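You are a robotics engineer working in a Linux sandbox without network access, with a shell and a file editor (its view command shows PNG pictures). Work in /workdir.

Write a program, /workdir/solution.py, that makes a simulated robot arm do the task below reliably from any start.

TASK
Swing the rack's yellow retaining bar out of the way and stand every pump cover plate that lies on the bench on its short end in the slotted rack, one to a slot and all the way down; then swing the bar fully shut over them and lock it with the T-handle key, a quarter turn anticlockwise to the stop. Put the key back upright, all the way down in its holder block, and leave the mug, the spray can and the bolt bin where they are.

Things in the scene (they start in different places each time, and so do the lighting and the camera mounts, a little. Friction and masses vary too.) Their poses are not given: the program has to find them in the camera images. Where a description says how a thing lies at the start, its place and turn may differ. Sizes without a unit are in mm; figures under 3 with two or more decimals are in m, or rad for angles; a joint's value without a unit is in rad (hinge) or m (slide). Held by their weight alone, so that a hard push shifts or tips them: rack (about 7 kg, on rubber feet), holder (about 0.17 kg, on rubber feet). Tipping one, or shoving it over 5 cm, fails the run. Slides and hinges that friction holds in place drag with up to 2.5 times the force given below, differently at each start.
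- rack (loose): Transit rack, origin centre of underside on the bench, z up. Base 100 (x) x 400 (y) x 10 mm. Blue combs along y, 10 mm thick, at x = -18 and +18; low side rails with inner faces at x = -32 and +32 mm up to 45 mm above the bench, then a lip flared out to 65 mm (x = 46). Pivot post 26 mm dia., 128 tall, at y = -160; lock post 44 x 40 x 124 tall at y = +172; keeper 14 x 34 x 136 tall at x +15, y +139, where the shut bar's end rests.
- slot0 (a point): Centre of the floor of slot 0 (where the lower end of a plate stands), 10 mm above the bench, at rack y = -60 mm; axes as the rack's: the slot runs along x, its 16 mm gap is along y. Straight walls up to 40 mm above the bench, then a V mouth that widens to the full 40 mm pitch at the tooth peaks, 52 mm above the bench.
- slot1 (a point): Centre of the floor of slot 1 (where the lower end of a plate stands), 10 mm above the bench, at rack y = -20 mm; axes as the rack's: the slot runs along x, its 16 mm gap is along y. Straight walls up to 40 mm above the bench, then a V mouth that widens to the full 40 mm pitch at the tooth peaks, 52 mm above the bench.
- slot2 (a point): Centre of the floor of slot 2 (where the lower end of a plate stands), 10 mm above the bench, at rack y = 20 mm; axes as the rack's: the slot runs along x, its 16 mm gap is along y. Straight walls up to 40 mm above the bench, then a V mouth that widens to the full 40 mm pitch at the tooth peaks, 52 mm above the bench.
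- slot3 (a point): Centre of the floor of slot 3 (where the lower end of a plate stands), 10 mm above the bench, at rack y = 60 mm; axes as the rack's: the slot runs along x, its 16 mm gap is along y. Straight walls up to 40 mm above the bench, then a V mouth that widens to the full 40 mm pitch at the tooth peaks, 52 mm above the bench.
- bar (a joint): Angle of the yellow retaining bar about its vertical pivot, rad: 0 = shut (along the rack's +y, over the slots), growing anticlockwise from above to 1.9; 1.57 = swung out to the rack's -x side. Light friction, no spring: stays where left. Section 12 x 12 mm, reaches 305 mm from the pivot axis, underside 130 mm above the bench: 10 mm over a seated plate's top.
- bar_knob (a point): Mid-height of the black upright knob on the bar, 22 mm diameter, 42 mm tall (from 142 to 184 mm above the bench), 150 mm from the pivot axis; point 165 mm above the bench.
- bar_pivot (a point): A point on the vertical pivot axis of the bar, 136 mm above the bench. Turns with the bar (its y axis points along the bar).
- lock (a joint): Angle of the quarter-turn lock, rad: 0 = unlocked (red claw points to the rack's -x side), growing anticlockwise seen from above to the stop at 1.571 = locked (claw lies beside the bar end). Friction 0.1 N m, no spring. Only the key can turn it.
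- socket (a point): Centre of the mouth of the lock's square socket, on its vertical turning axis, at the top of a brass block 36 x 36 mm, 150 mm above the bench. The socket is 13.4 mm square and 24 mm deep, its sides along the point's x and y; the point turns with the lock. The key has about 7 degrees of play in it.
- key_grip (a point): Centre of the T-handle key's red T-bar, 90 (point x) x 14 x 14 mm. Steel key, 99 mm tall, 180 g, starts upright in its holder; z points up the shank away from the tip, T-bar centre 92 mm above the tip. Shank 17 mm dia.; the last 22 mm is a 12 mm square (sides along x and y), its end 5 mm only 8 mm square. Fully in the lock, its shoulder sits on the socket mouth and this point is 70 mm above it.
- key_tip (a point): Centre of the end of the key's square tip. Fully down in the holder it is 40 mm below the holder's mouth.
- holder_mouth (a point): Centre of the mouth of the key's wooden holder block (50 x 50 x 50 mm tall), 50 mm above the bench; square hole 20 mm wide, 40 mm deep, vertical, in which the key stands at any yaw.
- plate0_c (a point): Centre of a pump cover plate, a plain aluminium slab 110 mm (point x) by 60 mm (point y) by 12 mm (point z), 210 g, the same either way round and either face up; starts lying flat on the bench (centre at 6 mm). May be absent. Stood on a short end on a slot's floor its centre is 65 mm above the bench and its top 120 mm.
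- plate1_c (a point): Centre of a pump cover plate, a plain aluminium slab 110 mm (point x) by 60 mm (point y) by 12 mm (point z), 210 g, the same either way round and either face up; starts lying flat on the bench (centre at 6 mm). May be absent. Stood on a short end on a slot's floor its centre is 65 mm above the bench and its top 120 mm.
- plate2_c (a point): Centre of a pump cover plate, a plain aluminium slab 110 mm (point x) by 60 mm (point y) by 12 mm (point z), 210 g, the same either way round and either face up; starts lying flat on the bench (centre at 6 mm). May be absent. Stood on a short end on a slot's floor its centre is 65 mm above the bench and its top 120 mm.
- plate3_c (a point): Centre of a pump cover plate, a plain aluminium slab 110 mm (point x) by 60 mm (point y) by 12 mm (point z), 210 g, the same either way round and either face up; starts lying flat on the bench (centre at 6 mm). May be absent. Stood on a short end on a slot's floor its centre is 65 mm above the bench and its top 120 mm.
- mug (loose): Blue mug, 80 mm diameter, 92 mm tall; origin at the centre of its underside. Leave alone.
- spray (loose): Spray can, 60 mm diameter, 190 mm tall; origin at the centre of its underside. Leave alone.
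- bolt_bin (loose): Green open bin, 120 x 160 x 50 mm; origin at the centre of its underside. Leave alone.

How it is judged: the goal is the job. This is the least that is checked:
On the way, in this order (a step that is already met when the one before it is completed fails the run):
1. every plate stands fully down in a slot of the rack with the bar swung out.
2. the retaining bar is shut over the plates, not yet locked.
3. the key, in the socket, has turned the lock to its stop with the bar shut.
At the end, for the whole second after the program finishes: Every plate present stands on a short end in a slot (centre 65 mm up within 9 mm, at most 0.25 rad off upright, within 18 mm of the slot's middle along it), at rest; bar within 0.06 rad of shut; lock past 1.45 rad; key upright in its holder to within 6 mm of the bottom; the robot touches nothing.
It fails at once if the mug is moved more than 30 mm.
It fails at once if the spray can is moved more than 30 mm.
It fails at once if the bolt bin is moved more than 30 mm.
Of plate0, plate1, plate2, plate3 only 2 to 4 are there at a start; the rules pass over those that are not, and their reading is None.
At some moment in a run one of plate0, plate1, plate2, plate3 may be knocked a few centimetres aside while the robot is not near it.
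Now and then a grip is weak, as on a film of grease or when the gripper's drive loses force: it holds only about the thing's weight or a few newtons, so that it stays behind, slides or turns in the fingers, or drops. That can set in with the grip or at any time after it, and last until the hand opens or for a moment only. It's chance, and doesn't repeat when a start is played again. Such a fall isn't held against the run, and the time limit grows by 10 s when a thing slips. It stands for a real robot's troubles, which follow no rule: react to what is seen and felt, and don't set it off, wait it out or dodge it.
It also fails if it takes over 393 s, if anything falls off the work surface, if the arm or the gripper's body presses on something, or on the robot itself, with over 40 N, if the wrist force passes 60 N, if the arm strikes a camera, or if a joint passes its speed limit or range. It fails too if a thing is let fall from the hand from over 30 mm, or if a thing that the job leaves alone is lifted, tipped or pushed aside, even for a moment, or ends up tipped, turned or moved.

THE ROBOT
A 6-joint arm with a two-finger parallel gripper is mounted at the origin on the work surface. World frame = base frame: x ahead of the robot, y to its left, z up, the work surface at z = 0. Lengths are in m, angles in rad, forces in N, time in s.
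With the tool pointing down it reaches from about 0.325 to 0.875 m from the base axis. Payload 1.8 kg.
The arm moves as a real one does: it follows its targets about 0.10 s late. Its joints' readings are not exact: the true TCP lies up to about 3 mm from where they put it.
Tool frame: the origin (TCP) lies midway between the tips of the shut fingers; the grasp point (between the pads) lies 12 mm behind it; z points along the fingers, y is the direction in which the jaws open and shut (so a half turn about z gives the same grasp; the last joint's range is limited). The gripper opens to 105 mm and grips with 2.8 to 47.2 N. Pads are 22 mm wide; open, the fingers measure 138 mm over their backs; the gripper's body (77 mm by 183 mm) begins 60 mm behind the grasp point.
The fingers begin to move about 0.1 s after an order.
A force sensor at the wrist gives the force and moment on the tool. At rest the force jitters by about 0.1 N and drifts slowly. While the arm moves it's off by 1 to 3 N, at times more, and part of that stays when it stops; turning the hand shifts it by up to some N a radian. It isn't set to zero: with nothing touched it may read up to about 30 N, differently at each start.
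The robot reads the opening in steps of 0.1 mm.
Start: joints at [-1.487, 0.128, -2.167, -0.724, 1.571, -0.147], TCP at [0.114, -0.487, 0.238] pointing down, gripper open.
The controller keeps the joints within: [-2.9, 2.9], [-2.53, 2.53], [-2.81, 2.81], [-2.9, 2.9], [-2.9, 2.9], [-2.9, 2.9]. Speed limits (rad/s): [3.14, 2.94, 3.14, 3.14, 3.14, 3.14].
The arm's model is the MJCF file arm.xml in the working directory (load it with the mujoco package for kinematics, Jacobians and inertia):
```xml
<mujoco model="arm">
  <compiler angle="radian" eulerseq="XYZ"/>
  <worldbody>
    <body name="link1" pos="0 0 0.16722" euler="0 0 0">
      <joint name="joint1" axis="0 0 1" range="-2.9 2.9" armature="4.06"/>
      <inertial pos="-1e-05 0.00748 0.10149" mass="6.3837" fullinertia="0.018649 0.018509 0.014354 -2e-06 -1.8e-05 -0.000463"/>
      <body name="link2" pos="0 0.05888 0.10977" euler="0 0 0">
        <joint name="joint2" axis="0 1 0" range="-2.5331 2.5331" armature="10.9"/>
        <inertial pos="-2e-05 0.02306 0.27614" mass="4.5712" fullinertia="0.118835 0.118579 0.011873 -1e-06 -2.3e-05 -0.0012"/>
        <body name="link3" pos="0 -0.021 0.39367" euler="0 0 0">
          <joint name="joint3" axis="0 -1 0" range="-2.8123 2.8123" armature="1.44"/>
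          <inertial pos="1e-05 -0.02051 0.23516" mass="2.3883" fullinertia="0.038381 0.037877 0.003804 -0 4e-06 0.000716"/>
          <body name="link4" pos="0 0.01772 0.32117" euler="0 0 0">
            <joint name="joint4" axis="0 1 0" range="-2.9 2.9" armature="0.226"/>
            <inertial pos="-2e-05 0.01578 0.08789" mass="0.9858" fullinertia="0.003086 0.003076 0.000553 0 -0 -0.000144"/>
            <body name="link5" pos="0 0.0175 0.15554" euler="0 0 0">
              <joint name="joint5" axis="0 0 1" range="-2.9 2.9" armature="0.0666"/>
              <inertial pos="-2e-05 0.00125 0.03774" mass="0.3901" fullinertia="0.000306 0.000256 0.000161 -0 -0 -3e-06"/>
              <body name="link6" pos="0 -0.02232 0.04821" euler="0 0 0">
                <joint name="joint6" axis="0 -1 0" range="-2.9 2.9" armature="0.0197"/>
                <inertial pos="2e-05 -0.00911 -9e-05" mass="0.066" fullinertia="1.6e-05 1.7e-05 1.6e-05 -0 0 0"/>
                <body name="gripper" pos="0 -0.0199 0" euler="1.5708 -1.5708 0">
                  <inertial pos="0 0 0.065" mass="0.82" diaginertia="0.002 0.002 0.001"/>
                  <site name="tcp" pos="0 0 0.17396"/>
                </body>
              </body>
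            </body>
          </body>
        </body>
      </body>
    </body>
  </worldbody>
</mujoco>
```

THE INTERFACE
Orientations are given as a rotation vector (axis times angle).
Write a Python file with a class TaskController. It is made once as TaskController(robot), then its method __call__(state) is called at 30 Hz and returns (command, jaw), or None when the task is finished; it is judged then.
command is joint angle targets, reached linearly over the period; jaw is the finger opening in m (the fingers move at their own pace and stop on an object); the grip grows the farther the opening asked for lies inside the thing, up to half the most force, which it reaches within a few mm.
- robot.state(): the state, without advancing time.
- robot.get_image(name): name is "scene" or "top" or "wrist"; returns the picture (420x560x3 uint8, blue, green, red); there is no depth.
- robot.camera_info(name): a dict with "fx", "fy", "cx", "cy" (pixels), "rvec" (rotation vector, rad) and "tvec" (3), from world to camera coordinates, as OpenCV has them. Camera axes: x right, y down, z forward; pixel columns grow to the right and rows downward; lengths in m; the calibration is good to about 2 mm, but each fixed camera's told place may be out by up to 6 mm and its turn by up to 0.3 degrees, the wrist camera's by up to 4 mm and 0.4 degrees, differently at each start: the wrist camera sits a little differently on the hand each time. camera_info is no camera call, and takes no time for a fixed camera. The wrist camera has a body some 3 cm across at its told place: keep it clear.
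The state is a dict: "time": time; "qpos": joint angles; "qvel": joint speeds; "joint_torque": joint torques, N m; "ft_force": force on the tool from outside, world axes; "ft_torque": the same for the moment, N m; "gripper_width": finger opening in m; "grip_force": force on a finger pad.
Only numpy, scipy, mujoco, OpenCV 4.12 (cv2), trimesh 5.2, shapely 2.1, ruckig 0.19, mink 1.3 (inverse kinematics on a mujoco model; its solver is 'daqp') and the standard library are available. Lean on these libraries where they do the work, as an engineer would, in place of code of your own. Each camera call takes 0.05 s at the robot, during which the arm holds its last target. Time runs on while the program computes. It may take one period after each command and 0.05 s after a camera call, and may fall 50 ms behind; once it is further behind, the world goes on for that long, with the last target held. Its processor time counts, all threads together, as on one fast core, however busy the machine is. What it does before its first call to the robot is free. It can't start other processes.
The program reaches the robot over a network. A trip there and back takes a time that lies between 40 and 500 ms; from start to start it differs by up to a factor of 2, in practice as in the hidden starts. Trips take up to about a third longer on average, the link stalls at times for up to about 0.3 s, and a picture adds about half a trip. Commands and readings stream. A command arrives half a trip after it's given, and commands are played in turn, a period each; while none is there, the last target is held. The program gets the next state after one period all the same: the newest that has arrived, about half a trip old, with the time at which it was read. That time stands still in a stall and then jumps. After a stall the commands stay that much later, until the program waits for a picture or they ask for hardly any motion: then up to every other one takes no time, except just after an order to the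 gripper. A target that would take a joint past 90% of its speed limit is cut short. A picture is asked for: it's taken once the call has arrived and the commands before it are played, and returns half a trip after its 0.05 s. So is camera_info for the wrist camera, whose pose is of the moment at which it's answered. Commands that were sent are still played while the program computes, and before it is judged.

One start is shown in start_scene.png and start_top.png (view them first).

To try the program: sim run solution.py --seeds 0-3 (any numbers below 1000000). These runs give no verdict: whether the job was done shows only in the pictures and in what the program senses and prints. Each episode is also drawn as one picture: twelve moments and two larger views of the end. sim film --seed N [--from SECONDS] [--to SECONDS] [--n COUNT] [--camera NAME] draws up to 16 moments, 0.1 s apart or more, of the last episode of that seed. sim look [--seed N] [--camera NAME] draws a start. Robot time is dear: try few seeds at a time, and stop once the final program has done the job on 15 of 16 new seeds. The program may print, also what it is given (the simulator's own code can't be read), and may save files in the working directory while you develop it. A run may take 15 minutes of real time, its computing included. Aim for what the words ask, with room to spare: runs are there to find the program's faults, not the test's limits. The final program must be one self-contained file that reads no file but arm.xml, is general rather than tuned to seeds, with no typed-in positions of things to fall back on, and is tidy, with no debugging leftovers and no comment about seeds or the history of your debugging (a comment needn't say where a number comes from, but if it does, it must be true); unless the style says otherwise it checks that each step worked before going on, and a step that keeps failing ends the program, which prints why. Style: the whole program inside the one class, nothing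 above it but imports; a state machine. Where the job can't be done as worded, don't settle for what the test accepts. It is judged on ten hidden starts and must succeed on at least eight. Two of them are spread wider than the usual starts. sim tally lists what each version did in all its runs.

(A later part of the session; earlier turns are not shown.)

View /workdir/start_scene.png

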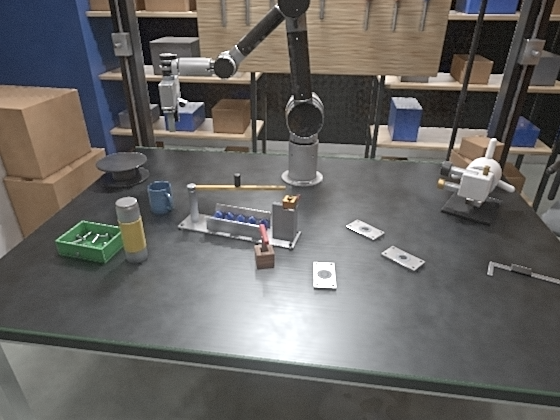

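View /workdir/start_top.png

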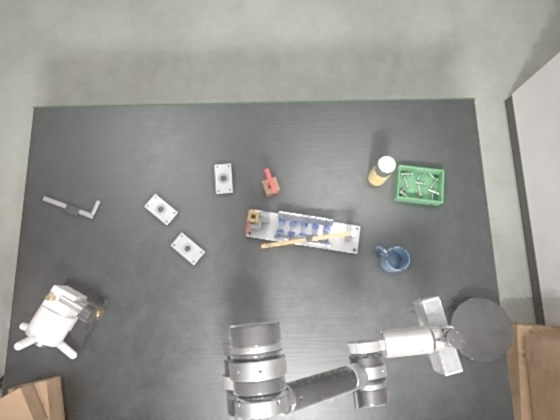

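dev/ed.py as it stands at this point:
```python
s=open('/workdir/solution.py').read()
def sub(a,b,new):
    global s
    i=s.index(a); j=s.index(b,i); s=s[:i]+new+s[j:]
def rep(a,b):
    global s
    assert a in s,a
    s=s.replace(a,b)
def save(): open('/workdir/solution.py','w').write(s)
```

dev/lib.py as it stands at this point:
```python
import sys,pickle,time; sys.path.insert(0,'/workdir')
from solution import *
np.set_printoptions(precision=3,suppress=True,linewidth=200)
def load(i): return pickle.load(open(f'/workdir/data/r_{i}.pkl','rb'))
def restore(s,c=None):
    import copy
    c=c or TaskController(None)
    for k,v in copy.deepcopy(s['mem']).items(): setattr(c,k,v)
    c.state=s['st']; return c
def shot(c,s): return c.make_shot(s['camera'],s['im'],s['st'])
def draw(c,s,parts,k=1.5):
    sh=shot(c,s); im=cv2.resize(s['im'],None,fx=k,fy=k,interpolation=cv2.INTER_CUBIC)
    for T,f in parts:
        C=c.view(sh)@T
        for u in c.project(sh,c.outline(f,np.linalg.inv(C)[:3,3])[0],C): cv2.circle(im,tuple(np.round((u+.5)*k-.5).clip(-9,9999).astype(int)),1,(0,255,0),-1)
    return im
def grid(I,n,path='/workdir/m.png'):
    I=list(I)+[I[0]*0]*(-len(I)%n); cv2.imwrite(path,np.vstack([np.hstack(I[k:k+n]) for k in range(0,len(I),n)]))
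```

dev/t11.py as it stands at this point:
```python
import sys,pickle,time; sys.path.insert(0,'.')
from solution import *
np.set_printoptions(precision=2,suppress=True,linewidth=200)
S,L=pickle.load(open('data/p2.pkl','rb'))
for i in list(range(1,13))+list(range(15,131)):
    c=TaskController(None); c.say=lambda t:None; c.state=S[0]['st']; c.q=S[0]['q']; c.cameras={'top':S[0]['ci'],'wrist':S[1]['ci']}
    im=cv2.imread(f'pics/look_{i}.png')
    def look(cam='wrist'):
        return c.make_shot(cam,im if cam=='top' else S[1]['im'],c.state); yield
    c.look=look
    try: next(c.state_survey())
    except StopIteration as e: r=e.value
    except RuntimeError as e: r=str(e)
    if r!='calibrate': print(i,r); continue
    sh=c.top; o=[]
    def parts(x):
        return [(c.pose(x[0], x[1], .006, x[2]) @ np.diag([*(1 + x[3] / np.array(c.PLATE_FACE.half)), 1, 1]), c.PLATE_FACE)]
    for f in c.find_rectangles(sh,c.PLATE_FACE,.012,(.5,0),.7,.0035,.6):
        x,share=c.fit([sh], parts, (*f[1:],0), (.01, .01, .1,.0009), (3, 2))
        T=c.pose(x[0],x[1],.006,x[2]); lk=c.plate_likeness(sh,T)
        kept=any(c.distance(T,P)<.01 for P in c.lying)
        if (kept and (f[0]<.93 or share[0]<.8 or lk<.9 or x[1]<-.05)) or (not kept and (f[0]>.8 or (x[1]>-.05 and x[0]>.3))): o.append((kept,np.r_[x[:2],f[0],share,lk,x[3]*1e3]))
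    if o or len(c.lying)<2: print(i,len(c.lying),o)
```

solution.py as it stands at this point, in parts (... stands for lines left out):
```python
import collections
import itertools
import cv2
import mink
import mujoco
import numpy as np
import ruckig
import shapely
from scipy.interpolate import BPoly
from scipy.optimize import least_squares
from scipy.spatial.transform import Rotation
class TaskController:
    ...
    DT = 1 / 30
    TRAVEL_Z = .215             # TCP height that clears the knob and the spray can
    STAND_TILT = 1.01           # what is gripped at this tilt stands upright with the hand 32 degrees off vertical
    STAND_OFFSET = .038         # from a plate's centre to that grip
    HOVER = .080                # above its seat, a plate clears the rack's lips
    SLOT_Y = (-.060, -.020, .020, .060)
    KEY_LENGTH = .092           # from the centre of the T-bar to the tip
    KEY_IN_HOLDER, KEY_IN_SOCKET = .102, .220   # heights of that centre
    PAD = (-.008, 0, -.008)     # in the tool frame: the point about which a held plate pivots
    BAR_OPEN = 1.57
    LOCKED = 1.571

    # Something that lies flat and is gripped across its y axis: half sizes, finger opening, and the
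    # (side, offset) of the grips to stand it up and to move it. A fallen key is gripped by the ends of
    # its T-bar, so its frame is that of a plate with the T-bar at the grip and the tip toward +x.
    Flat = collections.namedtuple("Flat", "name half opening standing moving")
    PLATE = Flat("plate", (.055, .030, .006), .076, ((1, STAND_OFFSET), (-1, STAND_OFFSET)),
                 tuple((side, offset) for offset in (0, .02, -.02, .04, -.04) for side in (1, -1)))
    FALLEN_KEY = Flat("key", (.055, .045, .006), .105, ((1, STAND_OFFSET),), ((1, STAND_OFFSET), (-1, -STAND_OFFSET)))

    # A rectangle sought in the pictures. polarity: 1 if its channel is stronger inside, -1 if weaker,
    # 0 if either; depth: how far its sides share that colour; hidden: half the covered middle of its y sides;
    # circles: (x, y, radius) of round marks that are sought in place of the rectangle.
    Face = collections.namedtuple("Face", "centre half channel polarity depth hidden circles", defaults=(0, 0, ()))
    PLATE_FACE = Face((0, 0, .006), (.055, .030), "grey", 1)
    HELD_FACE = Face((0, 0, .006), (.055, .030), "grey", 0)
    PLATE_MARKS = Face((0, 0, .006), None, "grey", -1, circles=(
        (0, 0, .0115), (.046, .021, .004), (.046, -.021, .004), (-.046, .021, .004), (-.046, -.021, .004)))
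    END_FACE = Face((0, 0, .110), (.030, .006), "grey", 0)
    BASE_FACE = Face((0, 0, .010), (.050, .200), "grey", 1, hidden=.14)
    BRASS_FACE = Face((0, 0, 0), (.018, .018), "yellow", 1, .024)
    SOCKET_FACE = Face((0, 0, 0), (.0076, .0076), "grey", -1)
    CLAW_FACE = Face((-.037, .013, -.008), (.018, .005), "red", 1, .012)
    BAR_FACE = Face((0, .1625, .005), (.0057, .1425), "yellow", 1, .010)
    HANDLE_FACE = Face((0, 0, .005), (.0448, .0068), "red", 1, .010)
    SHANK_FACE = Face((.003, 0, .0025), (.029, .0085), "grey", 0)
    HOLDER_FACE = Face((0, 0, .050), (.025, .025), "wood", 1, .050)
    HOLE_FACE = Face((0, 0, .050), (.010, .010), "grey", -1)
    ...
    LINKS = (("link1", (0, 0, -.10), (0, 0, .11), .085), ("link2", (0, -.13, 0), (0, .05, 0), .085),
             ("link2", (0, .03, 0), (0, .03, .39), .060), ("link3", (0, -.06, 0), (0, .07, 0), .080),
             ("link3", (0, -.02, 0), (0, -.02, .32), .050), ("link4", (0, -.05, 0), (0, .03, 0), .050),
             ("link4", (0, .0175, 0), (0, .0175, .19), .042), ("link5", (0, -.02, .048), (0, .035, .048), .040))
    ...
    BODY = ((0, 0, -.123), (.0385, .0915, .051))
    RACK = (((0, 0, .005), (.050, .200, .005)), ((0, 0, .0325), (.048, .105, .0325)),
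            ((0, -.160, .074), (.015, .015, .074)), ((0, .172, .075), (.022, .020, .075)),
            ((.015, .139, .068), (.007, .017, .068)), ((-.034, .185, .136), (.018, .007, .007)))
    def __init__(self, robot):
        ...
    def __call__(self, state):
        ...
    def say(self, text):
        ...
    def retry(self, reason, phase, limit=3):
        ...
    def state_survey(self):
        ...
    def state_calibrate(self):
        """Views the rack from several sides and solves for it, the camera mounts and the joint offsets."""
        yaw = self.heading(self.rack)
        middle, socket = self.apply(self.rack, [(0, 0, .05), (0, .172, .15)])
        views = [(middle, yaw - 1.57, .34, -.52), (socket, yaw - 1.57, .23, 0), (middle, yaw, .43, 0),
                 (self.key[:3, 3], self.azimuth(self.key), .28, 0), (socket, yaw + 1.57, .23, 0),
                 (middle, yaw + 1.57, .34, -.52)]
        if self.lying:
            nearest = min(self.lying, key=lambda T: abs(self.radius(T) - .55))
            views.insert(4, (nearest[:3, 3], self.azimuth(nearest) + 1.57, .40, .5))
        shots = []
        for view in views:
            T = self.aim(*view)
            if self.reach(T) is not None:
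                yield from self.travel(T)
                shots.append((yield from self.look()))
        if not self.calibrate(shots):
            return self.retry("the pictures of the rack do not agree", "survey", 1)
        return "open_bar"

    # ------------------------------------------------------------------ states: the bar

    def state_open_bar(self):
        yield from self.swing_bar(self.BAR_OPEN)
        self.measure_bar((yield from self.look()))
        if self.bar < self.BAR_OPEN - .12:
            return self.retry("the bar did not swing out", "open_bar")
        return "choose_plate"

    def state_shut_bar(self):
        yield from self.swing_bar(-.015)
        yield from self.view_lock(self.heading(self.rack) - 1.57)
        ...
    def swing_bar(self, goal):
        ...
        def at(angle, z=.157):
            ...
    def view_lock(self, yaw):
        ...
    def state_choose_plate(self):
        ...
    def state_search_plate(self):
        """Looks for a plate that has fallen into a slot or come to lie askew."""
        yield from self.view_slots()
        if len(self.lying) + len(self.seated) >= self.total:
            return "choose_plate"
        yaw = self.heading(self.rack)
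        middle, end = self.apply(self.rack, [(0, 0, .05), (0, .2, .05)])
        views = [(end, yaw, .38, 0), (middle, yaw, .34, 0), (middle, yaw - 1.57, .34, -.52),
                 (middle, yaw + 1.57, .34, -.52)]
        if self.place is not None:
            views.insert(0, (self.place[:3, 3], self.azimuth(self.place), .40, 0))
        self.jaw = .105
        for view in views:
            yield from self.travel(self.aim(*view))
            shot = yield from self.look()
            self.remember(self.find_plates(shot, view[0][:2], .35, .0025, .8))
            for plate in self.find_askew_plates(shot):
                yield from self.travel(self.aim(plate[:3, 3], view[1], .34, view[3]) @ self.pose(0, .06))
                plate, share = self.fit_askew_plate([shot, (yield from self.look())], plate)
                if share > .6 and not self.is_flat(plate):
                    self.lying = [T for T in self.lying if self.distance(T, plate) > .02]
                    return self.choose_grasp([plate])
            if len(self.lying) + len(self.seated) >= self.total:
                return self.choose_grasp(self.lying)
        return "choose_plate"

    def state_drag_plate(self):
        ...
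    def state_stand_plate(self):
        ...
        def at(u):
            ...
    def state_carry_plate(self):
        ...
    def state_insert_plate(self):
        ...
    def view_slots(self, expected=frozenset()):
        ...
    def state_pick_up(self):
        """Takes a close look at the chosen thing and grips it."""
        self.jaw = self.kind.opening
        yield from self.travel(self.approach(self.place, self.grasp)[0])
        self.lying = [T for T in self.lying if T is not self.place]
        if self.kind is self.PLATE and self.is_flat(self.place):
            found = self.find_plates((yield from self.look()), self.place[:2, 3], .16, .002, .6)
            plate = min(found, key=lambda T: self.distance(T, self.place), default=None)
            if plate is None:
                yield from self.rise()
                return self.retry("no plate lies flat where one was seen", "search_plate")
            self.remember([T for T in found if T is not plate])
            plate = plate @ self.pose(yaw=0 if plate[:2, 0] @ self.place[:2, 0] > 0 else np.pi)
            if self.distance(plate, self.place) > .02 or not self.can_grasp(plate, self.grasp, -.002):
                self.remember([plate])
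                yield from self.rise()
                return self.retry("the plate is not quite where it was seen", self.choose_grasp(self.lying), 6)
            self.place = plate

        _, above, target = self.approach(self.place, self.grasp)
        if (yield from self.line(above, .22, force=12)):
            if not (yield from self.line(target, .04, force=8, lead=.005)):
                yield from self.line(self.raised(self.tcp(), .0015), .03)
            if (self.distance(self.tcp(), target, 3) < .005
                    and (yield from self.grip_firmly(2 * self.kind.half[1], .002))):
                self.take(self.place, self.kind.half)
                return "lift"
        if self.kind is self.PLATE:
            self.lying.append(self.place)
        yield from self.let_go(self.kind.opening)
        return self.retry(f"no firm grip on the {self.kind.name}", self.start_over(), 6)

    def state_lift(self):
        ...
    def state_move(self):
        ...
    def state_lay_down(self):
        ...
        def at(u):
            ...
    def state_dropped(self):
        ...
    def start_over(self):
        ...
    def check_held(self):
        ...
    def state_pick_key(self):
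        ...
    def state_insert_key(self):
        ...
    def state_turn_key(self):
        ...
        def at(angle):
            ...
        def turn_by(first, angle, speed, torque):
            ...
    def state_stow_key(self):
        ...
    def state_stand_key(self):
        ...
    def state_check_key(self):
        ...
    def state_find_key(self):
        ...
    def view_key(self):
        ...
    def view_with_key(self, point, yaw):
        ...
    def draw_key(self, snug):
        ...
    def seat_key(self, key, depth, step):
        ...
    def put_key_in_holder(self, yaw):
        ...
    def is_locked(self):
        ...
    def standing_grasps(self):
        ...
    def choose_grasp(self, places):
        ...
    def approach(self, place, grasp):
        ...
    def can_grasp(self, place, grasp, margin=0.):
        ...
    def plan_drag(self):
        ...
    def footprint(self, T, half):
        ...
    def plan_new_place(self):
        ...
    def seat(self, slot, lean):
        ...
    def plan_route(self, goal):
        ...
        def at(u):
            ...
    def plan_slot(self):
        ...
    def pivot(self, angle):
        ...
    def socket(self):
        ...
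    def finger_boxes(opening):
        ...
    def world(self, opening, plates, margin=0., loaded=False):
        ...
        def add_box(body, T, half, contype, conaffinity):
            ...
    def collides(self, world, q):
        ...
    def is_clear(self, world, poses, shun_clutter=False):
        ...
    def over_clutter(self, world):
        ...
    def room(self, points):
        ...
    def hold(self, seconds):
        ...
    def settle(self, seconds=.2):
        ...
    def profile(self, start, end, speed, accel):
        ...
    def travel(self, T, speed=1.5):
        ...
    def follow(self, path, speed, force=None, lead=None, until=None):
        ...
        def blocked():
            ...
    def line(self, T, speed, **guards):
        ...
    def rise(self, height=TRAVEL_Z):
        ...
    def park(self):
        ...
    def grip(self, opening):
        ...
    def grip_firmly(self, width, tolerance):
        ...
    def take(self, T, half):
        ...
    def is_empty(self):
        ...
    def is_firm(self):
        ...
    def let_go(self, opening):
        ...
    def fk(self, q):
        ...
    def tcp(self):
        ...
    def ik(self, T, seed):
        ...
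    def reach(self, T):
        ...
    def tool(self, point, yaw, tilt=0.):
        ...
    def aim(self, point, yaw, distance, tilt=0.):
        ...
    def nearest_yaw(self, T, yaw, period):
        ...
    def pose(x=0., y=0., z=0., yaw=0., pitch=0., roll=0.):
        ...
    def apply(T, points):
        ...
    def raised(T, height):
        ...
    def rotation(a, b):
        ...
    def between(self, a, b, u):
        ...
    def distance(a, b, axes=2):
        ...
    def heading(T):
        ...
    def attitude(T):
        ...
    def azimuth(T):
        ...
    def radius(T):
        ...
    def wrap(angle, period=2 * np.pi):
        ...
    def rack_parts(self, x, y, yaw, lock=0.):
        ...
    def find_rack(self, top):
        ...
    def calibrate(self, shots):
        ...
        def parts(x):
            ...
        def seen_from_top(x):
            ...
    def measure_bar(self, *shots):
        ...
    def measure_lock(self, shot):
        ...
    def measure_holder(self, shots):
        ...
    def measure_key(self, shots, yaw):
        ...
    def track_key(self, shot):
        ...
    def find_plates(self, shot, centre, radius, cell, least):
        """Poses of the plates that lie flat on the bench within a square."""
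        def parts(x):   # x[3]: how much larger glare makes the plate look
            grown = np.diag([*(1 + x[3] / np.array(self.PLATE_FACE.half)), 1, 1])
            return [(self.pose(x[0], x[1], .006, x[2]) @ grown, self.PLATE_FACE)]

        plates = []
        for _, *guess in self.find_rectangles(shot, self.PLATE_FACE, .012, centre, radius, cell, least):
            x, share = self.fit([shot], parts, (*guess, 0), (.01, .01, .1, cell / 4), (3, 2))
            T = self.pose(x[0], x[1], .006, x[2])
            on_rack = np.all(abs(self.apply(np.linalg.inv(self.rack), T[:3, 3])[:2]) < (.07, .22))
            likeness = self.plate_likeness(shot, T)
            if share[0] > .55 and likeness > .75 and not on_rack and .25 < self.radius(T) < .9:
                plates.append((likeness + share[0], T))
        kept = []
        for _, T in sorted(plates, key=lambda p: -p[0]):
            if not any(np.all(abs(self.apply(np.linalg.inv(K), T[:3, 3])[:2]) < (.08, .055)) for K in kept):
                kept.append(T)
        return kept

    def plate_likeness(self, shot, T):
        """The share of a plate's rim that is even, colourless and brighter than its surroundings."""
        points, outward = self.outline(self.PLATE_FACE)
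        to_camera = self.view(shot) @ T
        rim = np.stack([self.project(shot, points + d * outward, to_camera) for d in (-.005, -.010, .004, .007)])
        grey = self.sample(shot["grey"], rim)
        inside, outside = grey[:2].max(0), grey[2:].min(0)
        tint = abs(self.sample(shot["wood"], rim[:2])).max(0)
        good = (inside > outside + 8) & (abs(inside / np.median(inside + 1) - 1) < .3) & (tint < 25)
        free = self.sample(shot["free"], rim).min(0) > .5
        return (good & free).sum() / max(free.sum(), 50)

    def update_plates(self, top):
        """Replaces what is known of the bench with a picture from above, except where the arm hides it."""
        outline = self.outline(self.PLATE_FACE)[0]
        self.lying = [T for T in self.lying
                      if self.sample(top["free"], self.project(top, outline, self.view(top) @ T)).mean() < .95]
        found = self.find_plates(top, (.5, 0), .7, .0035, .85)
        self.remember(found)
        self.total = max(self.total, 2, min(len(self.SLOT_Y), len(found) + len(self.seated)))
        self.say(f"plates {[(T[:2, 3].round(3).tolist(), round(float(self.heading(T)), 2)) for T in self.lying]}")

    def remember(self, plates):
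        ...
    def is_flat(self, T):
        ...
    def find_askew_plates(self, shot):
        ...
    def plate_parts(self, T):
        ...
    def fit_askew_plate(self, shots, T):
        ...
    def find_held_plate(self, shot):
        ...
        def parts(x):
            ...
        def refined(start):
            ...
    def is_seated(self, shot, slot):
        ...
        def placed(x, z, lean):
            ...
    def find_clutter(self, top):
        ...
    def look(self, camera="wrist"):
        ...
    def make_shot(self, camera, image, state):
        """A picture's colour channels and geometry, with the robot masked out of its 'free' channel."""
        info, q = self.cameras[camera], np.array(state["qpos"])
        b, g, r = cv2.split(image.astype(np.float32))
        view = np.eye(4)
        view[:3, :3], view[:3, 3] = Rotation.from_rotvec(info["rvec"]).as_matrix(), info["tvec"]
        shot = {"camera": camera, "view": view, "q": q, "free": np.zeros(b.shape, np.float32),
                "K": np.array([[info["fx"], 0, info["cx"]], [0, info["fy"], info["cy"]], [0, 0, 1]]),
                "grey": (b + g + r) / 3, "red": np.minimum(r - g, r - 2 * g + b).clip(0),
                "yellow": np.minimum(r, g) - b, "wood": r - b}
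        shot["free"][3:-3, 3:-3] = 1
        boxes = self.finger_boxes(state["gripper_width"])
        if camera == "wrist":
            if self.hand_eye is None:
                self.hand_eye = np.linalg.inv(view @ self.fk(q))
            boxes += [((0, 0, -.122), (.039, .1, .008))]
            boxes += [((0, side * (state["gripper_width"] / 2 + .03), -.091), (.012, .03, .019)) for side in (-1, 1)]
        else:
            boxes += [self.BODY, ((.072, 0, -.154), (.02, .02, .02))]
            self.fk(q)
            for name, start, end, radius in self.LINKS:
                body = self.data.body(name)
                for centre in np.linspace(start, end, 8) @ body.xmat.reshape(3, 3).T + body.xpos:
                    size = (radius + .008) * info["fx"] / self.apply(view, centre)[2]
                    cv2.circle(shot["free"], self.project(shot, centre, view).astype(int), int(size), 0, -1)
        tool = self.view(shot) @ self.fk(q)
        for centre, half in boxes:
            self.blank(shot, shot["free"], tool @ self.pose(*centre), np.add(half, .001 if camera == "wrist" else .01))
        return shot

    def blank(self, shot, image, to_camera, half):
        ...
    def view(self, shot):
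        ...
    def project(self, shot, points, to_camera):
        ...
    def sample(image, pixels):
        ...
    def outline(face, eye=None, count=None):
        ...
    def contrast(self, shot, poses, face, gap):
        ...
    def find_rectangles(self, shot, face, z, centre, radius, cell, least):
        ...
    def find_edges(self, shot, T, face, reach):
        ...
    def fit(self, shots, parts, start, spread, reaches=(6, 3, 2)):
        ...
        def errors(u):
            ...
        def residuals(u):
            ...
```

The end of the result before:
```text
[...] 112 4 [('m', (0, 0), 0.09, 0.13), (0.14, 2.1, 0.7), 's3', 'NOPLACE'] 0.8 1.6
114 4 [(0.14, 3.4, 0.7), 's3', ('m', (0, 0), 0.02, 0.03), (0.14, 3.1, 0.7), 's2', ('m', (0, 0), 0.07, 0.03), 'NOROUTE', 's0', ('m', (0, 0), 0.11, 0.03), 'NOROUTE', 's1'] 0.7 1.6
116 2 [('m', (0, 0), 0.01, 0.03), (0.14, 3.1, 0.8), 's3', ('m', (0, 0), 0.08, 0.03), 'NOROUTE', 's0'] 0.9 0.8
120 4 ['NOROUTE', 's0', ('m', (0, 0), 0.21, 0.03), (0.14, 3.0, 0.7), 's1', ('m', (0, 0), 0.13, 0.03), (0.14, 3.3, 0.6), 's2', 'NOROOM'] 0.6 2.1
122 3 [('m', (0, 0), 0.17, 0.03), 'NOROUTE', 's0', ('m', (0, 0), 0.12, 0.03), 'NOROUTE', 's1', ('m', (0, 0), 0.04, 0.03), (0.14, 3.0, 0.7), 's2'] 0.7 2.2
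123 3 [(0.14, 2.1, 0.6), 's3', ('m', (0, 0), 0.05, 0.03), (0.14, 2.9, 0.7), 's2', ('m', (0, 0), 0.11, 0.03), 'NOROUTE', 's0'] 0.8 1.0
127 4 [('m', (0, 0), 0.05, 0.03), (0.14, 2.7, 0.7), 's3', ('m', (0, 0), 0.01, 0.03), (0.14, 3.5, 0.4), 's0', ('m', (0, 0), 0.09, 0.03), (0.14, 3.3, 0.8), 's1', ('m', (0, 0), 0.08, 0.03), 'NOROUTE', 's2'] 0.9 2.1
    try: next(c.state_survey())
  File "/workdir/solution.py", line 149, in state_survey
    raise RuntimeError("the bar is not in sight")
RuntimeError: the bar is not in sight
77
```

```bash
cd /workdir && python3 -c "
import cv2,numpy as np
I=[cv2.resize(cv2.imread(f'pics/look_{i}.png')[90:330,60:460],None,fx=2,fy=2) for i in (65,102,128,78,120,112)]
cv2.imwrite('m.png',np.vstack([np.hstack(I[k:k+2]) for k in (0,2,4)]))"
```

View /workdir/m.png

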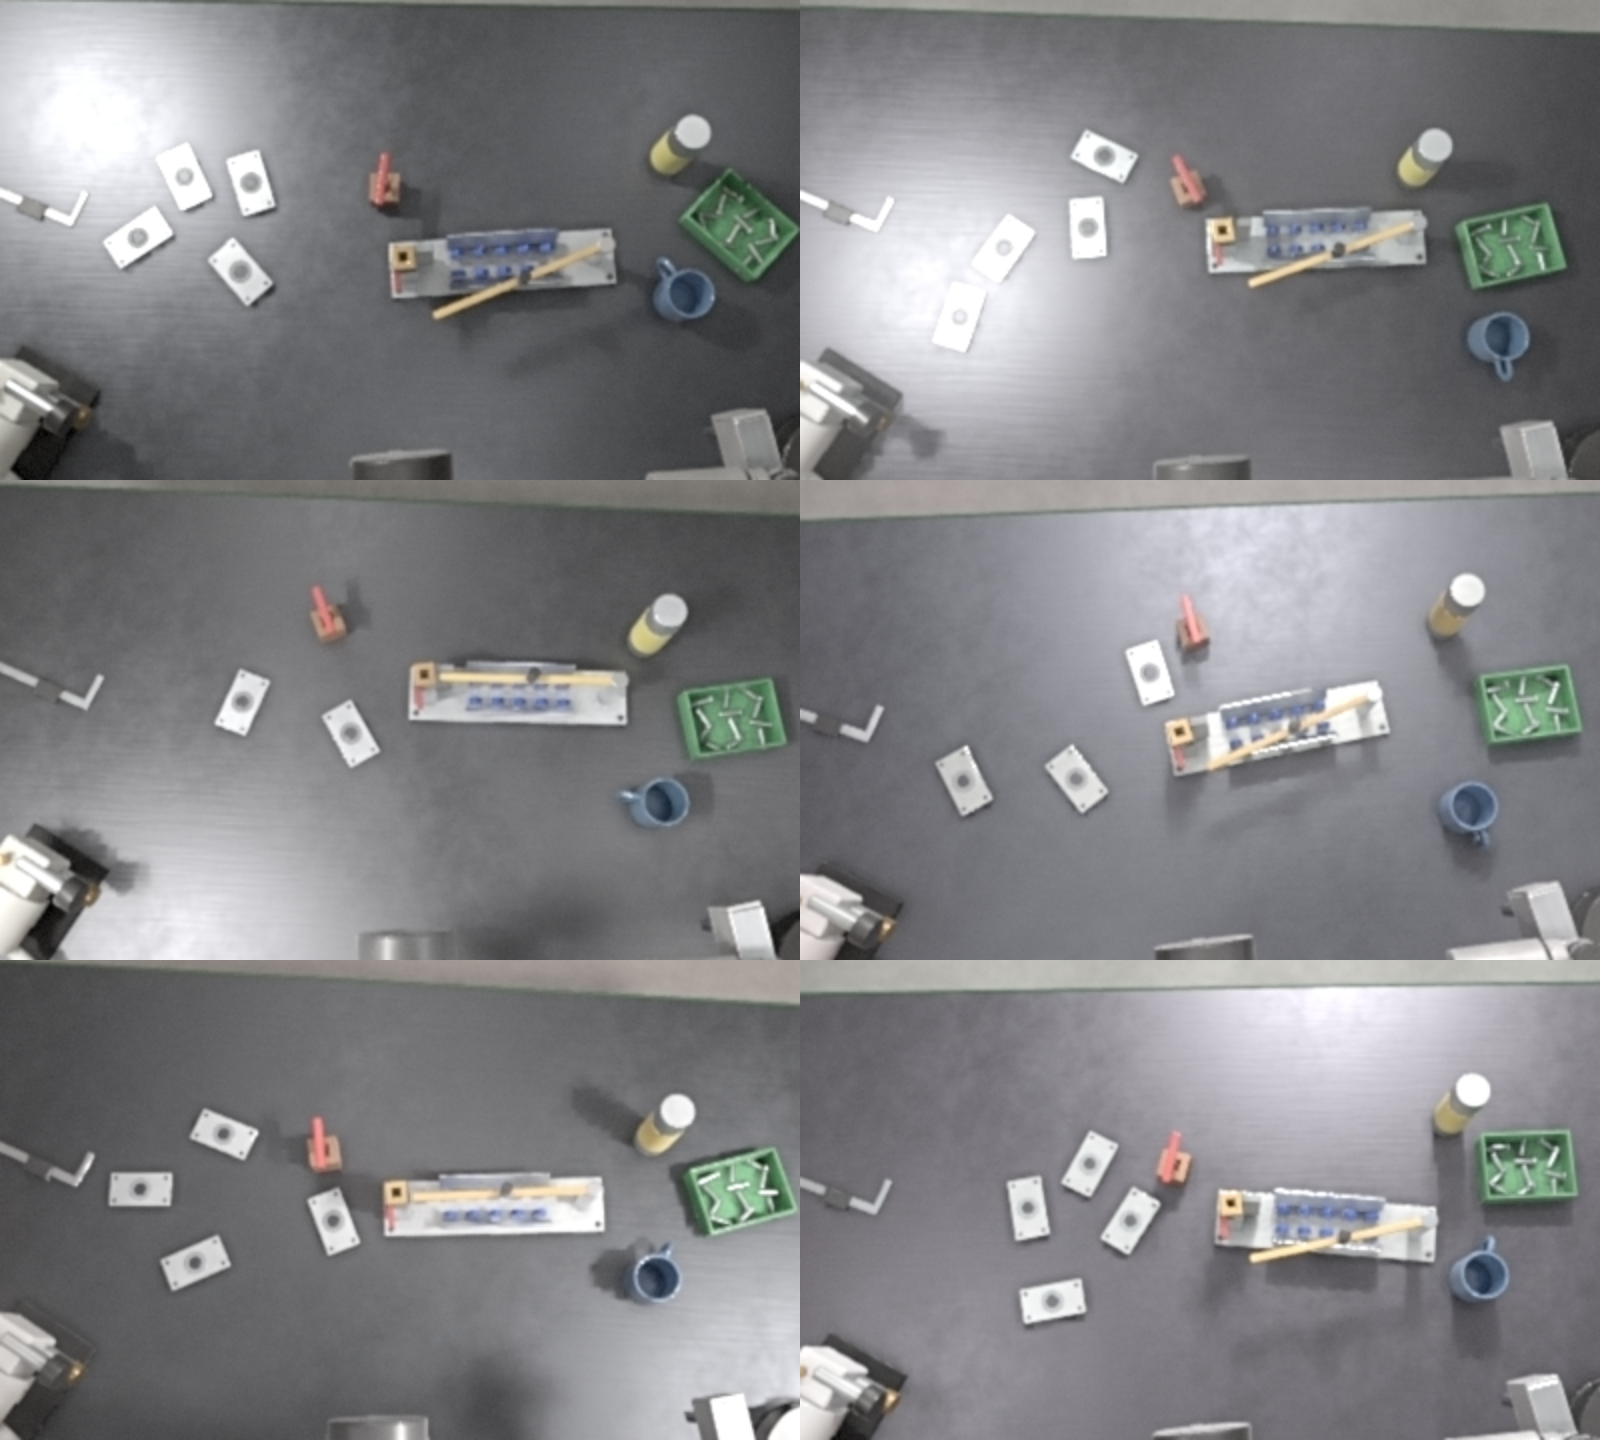

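```bash
cd /workdir && cp solution.py dev/before_glare.py && cat > /tmp/e.py <<'EOF'
import sys; sys.path.insert(0,'dev')
from ed import *
rep('''PLATE_FACE = Face((0, 0, .006), (.055, .030), "grey", 1)''','''PLATE_FACE = Face((0, 0, .006), (.055, .030), "relief", 1)''')
rep('''        shot["free"][3:-3, 3:-3] = 1
''','''        shot["free"][3:-3, 3:-3] = 1
        # The brightness of the bench without what lies on it, and grey with its contrast raised where that glares.
        window = (161, 161) if camera == "wrist" else (31, 31)
        bench = cv2.morphologyEx(cv2.blur(shot["grey"], (5, 5)), cv2.MORPH_OPEN, np.ones(window, np.uint8))
        shot["bench"] = bench = cv2.blur(bench, window)
        shot["relief"] = bench + (shot["grey"] - bench) * np.clip(90 / (258 - bench), 1, 5)
''')
rep('''        grey = self.sample(shot["grey"], rim)''','''        grey = self.sample(shot["relief"], rim)''')
rep('''        """Poses of the plates that lie flat on the bench within a square."""''','''        """Poses of the plates that lie flat on the bench within a square and score a given least, out of 1."""''')
rep('''        for _, *guess in self.find_rectangles(shot, self.PLATE_FACE, .012, centre, radius, cell, least):''','''        for score, *guess in self.find_rectangles(shot, self.PLATE_FACE, .012, centre, radius, cell, .55):''')
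rep('''            if share[0] > .55 and likeness > .75 and not on_rack and .25 < self.radius(T) < .9:
                plates.append((likeness + share[0], T))''','''            score = (score + share[0] + likeness) / 3
            if score > least and share[0] > .55 and likeness > .75 and not on_rack and .25 < self.radius(T) < .9:
                plates.append((score, T))''')
rep(".35, .0025, .8))",".35, .0025, .82))")
rep(".16, .002, .6)",".16, .002, .68)")
rep(".7, .0035, .85)",".7, .0035, .82)")
sub('''    def update_plates(self, top):''','''        found = self.find_plates(top''','''    def update_plates(self, top):
        """Replaces what is known of the bench with a picture from above, except where the arm or glare hides it."""
        outline, clear = self.outline(self.PLATE_FACE)[0], top["free"] * (top["bench"] < self.GLARE)
        self.lying = [T for T in self.lying if self.sample(clear, self.project(top, outline, self.view(top) @ T)).mean() < .95]
''')
rep('''    LOCKED = 1.571
''','''    LOCKED = 1.571
    GLARE = 225                 # grey level of the bench from which a plate on it may not show
''')
rep('''"survey", 1)
        return "open_bar"
''','''"survey", 1)
        return "scan_glare"

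    def state_scan_glare(self):
        """Looks for plates with the wrist camera where glare on the bench blinds the top one."""
        spots = np.array(list(itertools.product(np.arange(.3, .75, .02), np.arange(-.55, .55, .02), [0])))
        spots = spots[self.sample(self.top["bench"], self.project(self.top, spots, self.view(self.top))) > self.GLARE]
        if len(spots):
            centre = spots.mean(0)
            T = self.aim(centre, np.arctan2(centre[1], centre[0]), .44, .2)
            if self.reach(T) is not None:
                yield from self.travel(T)
                self.remember(self.find_plates((yield from self.look()), centre[:2], .25, .0025, .82))
        return "open_bar"
''')
save()
EOF
python3 /tmp/e.py
sed -i 's/    sh=c.top; o=\[\]/    sh=c.top; o=[]; G=np.array(list(itertools.product(np.arange(.3,.75,.02),np.arange(-.55,.55,.02),[0]))); g=(c.sample(sh["bench"],c.project(sh,G,c.view(sh)))>c.GLARE).sum(); o+=[("glare",int(g))]*int(g>0)/; s/.0035,.6)/.0035,.55)/; s/(not kept and (f\[0\]>.8 or (x\[1\]>-.05 and x\[0\]>.3)))/(not kept and f[0]+share[0]+lk>2.2)/' dev/t11.py; timeout 1500 python3 dev/t11.py
```

```bash
cd /workdir && cat > dev/t12.py <<'EOF'
import sys,glob; sys.path.insert(0,'dev')
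from lib import *
import before_glare
for i in '186672 189272 205694 329154 399889 435206 454499 420273 477401 484359 751339'.split():
    S,L=load(i); out=[]
    for s in S:
        if s['camera']=='top' and s['phase']=='choose_plate': a=((.5,0),.7,.0035); l=(.82,.85)
        elif s['phase']=='pick_up': a=(s['mem']['place'][:2,3],.16,.002); l=(.68,.6)
        else: continue
        c=restore(s); t=time.time(); sh=shot(c,s); t=time.time()-t; n=c.find_plates(sh,*a,l[0])
        o=restore(s,before_glare.TaskController(None)); p=o.find_plates(shot(o,s),*a,l[1])
        d=[min([c.distance(A,B) for B in p],default=9) for A in n]
        if len(n)!=len(p) or max(d,default=0)>.0007: out.append((s['phase'],round(s['st']['time']),len(n),len(p),np.round(d,4),[A[:2,3] for A in n]))
    print(i,round(t,3),out)
EOF
python3 dev/t12.py
```

```text
3 4 [('glare', 47)]
4 4 [('glare', 45)]
9 3 [(False, array([ 0.61, -0.48,  0.87,  0.78,  0.55,  1.13])), (False, array([ 0.52, -0.6 ,  0.74,  0.84,  0.86, -0.08]))]
11 4 [(False, array([0.2 , 0.74, 0.62, 0.74, 0.86, 1.15])), (False, array([ 0.5 , -0.56,  0.62,  0.84,  0.83, -0.26]))]
12 4 [(False, array([ 0.5 , -0.62,  0.71,  0.72,  0.88, -0.28]))]
16 2 [(False, array([ 0.56, -0.59,  0.7 ,  0.82,  0.82,  0.12]))]
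18 2 [(False, array([ 0.54, -0.55,  0.71,  0.79,  0.95, -0.5 ]))]
20 4 [(False, array([ 0.52, -0.62,  0.68,  0.75,  0.83,  0.28]))]
21 3 [(False, array([ 0.43, -0.21,  0.79,  0.8 ,  0.87,  0.4 ]))]
23 3 [(True, array([ 0.52, -0.57,  0.72,  0.86,  0.89, -0.17]))]
24 2 [('glare', 50)]
26 4 [(False, array([ 0.65, -0.2 ,  0.78,  0.74,  0.79,  0.96])), (False, array([ 0.66, -0.16,  0.7 ,  0.74,  0.8 ,  0.97]))]
27 3 [('glare', 98)]
28 4 [('glare', 17)]
31 4 [('glare', 9)]
33 3 [(True, array([ 0.51, -0.56,  0.75,  0.86,  0.95, -0.75])), (False, array([ 0.52, -0.64,  0.74,  0.75,  0.89, -0.74]))]
34 4 [(False, array([ 0.55, -0.64,  0.71,  0.78,  0.88, -1.23]))]
35 2 [('glare', 30)]
37 2 [('glare', 26)]
39 2 [(False, array([ 0.49, -0.37,  0.72,  0.84,  0.92,  0.45]))]
41 2 [('glare', 19)]
42 3 [(False, array([ 0.58, -0.65,  0.66,  0.78,  0.87, -1.12])), (False, array([ 0.56, -0.59,  0.62,  0.87,  0.86, -0.33]))]
44 2 [(False, array([ 0.51, -0.33,  0.7 ,  0.82,  0.93,  1.34]))]
45 4 [(False, array([ 0.57, -0.12,  0.76,  0.82,  0.76, -0.21]))]
47 4 [('glare', 81)]
48 2 [(False, array([ 0.53, -0.04,  0.73,  0.82,  0.71, -0.85]))]
50 4 [('glare', 25)]
52 4 [(False, array([ 0.56, -0.56,  0.69,  0.82,  0.93,  0.89]))]
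53 3 [(False, array([ 0.51, -0.61,  0.69,  0.78,  0.92, -1.18]))]
54 2 [(False, array([ 0.53, -0.26,  0.78,  0.78,  0.74,  0.92]))]
55 4 [(False, array([ 0.54, -0.6 ,  0.67,  0.62,  0.91,  0.18]))]
56 3 [('glare', 19), (False, array([ 0.55, -0.62,  0.58,  0.71,  0.91, -0.68]))]
57 4 [('glare', 51), (False, array([ 0.55, -0.64,  0.69,  0.82,  0.74,  0.12]))]
59 2 [('glare', 8)]
60 4 [(False, array([ 0.64, -0.6 ,  0.66,  0.82,  0.78, -0.16]))]
61 5 [(True, array([ 0.48, -0.62,  0.78,  0.89,  0.95,  0.5 ]))]
62 3 [(False, array([ 0.55, -0.57,  0.63,  0.87,  0.91, -0.3 ]))]
65 4 [('glare', 39)]
66 2 [(False, array([ 0.47, -0.27,  0.71,  0.82,  0.92,  0.2 ]))]
68 4 [('glare', 11)]
71 3 [(False, array([ 0.53, -0.41,  0.79,  0.82,  0.88,  0.67])), (False, array([ 0.62, -0.57,  0.66,  0.72,  0.86,  0.99]))]
72 2 [('glare', 6), (False, array([ 0.48, -0.59,  0.66,  0.89,  0.88,  1.11]))]
73 2 [('glare', 36)]
75 4 [(False, array([ 0.55, -0.65,  0.78,  0.74,  0.88, -0.08])), (False, array([ 0.52, -0.58,  0.73,  0.82,  0.89,  0.64]))]
77 2 [('glare', 7)]
79 4 [(False, array([ 0.52, -0.53,  0.6 ,  0.79,  0.88,  0.3 ]))]
80 3 [(False, array([ 0.61, -0.62,  0.7 ,  0.8 ,  0.8 , -0.09])), (False, array([ 0.56, -0.61,  0.68,  0.75,  0.84, -0.27]))]
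81 3 [(False, array([0.16, 0.73, 0.64, 0.68, 0.93, 0.35]))]
87 3 [(False, array([ 0.58, -0.63,  0.73,  0.87,  0.71,  0.1 ]))]
88 2 [('glare', 17)]
90 2 [(False, array([ 0.52, -0.57,  0.6 ,  0.84,  0.89,  0.3 ]))]
92 3 [(False, array([ 0.57,  0.06,  0.64,  0.92,  0.66, -0.38]))]
94 2 [(False, array([ 0.58, -0.62,  0.7 ,  0.76,  0.91,  0.3 ]))]
95 2 [(False, array([ 0.56, -0.61,  0.56,  0.79,  0.89, -0.4 ]))]
97 3 [('glare', 21), (False, array([ 0.5 , -0.62,  0.69,  0.86,  0.91,  0.6 ]))]
99 2 [(False, array([ 0.46, -0.56,  0.65,  0.86,  0.89, -0.45]))]
100 3 [(False, array([ 0.5 , -0.63,  0.7 ,  0.66,  0.86,  0.37]))]
102 4 [('glare', 119)]
103 3 [(False, array([ 0.57, -0.63,  0.65,  0.84,  0.84, -0.27]))]
104 4 [(False, array([ 0.61, -0.32,  0.73,  0.72,  0.87,  1.04])), (False, array([ 0.5 , -0.63,  0.72,  0.66,  0.83, -0.64])), (False, array([ 0.49, -0.56,  0.66,  0.75,  0.84,  0.18]))]
105 3 [(False, array([ 0.55, -0.54,  0.67,  0.78,  0.87, -0.65]))]
106 3 [('glare', 12), (False, array([ 0.46, -0.37,  0.76,  0.86,  0.93,  0.91])), (False, array([ 0.44, -0.2 ,  0.75,  0.82,  0.87,  0.64])), (False, array([ 0.52, -0.61,  0.68,  0.83,  0.79,  0.12])), (False, array([ 0.44, -0.16,  0.64,  0.84,  0.76,  1.08]))]
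108 4 [(False, array([ 0.66, -0.43,  0.91,  0.79,  0.54,  0.95]))]
109 3 [('glare', 5)]
111 2 [('glare', 4)]
113 3 [('glare', 20)]
115 2 [(False, array([ 0.59, -0.16,  0.76,  0.84,  0.75, -0.11]))]
117 2 [('glare', 8), (False, array([ 0.41, -0.09,  0.74,  0.74,  0.78,  0.97]))]
118 3 [(False, array([ 0.52, -0.66,  0.61,  0.74,  0.88, -0.84]))]
120 4 [(False, array([ 0.51, -0.59,  0.67,  0.75,  0.93, -0.6 ])), (False, array([ 0.53, -0.65,  0.64,  0.75,  0.89, -0.83])), (False, array([ 0.48, -0.33,  0.63,  0.74,  0.87, -1.21]))]
123 3 [(False, array([ 0.58, -0.63,  0.68,  0.7 ,  0.92,  0.27]))]
125 2 [('glare', 145)]
126 2 [(False, array([ 0.43, -0.32,  0.71,  0.7 ,  0.88,  0.76])), (False, array([ 0.45, -0.2 ,  0.61,  0.76,  0.87, -0.01]))]
128 the bar is not in sight
130 5 [(True, array([ 0.54, -0.6 ,  0.71,  0.86,  0.91,  0.26]))]
```

```text
186672 0.009 [('choose_plate', 63, 2, 1, array([0.   , 0.219]), [array([0.478, 0.078]), array([0.522, 0.292])])]
189272 0.007 [('choose_plate', 56, 3, 2, array([0.   , 0.   , 0.905]), [array([0.544, 0.288]), array([0.519, 0.528]), array([ 0.527, -0.617])]), ('choose_plate', 71, 2, 1, array([0.   , 1.146]), [array([0.519, 0.528]), array([ 0.528, -0.617])]), ('choose_plate', 96, 2, 1, array([0.   , 1.146]), [array([0.519, 0.528]), array([ 0.527, -0.617])]), ('choose_plate', 112, 1, 0, array([9]), [array([ 0.528, -0.617])]), ('choose_plate', 138, 1, 0, array([9]), [array([ 0.544, -0.611])]), ('choose_plate', 140, 1, 0, array([9]), [array([ 0.528, -0.617])])]
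205694 0.007 []
329154 0.013 []
399889 0.008 []
435206 0.008 []
454499 0.005 []
420273 0.007 [('choose_plate', 47, 2, 1, array([0.   , 0.156]), [array([0.483, 0.354]), array([0.348, 0.276])]), ('choose_plate', 70, 2, 1, array([0.   , 0.156]), [array([0.483, 0.354]), array([0.348, 0.276])])]
477401 0.007 []
484359 0.007 []
751339 0.006 []
```

```bash
cd /workdir && cat > /tmp/e.py <<'EOF'
import sys; sys.path.insert(0,'dev')
from ed import *
rep('''        tint = abs(self.sample(shot["wood"], rim[:2])).max(0)
        good = (inside > outside + 8) & (abs(inside / np.median(inside + 1) - 1) < .3) & (tint < 25)''','''        tint = self.sample(shot["tint"], rim[:2]).max(0)
        good = (inside > outside + 8) & (abs(inside / np.median(inside + 1) - 1) < .3) & (tint < 27)''')
rep('''"wood": r - b}''','''"wood": r - b, "tint": np.ptp([b, g, r], axis=0)}''')
save()
EOF
python3 /tmp/e.py; sed -i 's/; o+=\[("glare",int(g))\]\*int(g>0)//; s/(not kept and f\[0\]+share\[0\]+lk>2.2)/(not kept and f[0]+share[0]+lk>2.2 and not np.all(abs(c.apply(np.linalg.inv(c.rack),T[:3,3])[:2])<(.07,.22)))/' dev/t11.py;  (timeout 1500 python3 dev/t11.py > /tmp/a &  python3 dev/t12.py > /tmp/b; wait); cat /tmp/a /tmp/b
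```

```bash
cd /workdir && cat > dev/t13.py <<'EOF'
import sys,pickle,time; sys.path.insert(0,'dev')
from lib import *
S,L=pickle.load(open('data/p2.pkl','rb'))
def survey(i):
    c=TaskController(None); c.say=print; c.state=S[0]['st']; c.q=S[0]['q']; c.cameras={'top':S[0]['ci'],'wrist':S[1]['ci']}
    im=cv2.imread(f'pics/look_{i}.png')
    def look(cam='wrist'):
        return c.make_shot(cam,im if cam=='top' else S[1]['im'],c.state); yield
    c.look=look
    try: next(c.state_survey())
    except (StopIteration,RuntimeError) as e: print(e)
    return c,im
if __name__=='__main__':
    c,im=survey(128); print(c.rack)
    a=np.arange(-.12,.2,.01); print(c.contrast(c.top,c.pivot(a),c.BAR_FACE,.005))
    cv2.imwrite('m.png',draw(c,dict(camera='top',im=im,st=c.state),c.rack_parts(*c.rack[:2,3],c.heading(c.rack))+[(c.pivot(0.),c.BAR_FACE)],4)[600:900,950:1600])
EOF
python3 dev/t13.py
```

View /workdir/m.png

```text
9 3 [(False, array([ 0.61, -0.48,  0.87,  0.78,  0.55,  1.13]))]
11 4 [(False, array([0.2 , 0.74, 0.62, 0.74, 0.86, 1.15]))]
18 2 [(False, array([ 0.54, -0.55,  0.71,  0.79,  0.95, -0.5 ]))]
33 2 [(False, array([ 0.51, -0.56,  0.75,  0.86,  0.64, -0.75])), (False, array([ 0.52, -0.64,  0.74,  0.75,  0.86, -0.74]))]
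53 3 [(False, array([ 0.51, -0.61,  0.69,  0.78,  0.8 , -1.18]))]
61 4 [(False, array([ 0.48, -0.62,  0.78,  0.89,  0.74,  0.5 ]))]
81 3 [(False, array([0.16, 0.73, 0.64, 0.68, 0.93, 0.35]))]
100 3 [(False, array([ 0.5 , -0.63,  0.7 ,  0.66,  0.86,  0.37]))]
108 4 [(False, array([ 0.66, -0.43,  0.91,  0.79,  0.55,  0.95]))]
128 the bar is not in sight
186672 0.017 [('choose_plate', 63, 2, 1, array([0.   , 0.219]), [array([0.478, 0.078]), array([0.522, 0.292])])]
189272 0.012 []
205694 0.009 []
329154 0.007 []
399889 0.009 []
435206 0.011 []
454499 0.012 []
420273 0.011 [('choose_plate', 47, 2, 1, array([0.   , 0.156]), [array([0.483, 0.354]), array([0.348, 0.276])]), ('choose_plate', 70, 2, 1, array([0.   , 0.156]), [array([0.483, 0.354]), array([0.348, 0.276])])]
477401 0.011 []
484359 0.012 []
751339 0.008 []
```

```text
the bar is not in sight
[[-0.991  0.135  0.     0.588]
 [-0.135 -0.991 -0.    -0.269]
 [-0.     0.     1.     0.   ]
 [ 0.     0.     0.     1.   ]]
[-0.124 -0.129 -0.13  -0.125 -0.129 -0.14  -0.153 -0.174 -0.203 -0.237 -0.261 -0.281 -0.293 -0.301 -0.305 -0.304 -0.299 -0.294 -0.284 -0.27  -0.245 -0.215 -0.189 -0.164 -0.144 -0.13  -0.12  -0.117
 -0.116 -0.113 -0.11  -0.111]
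```

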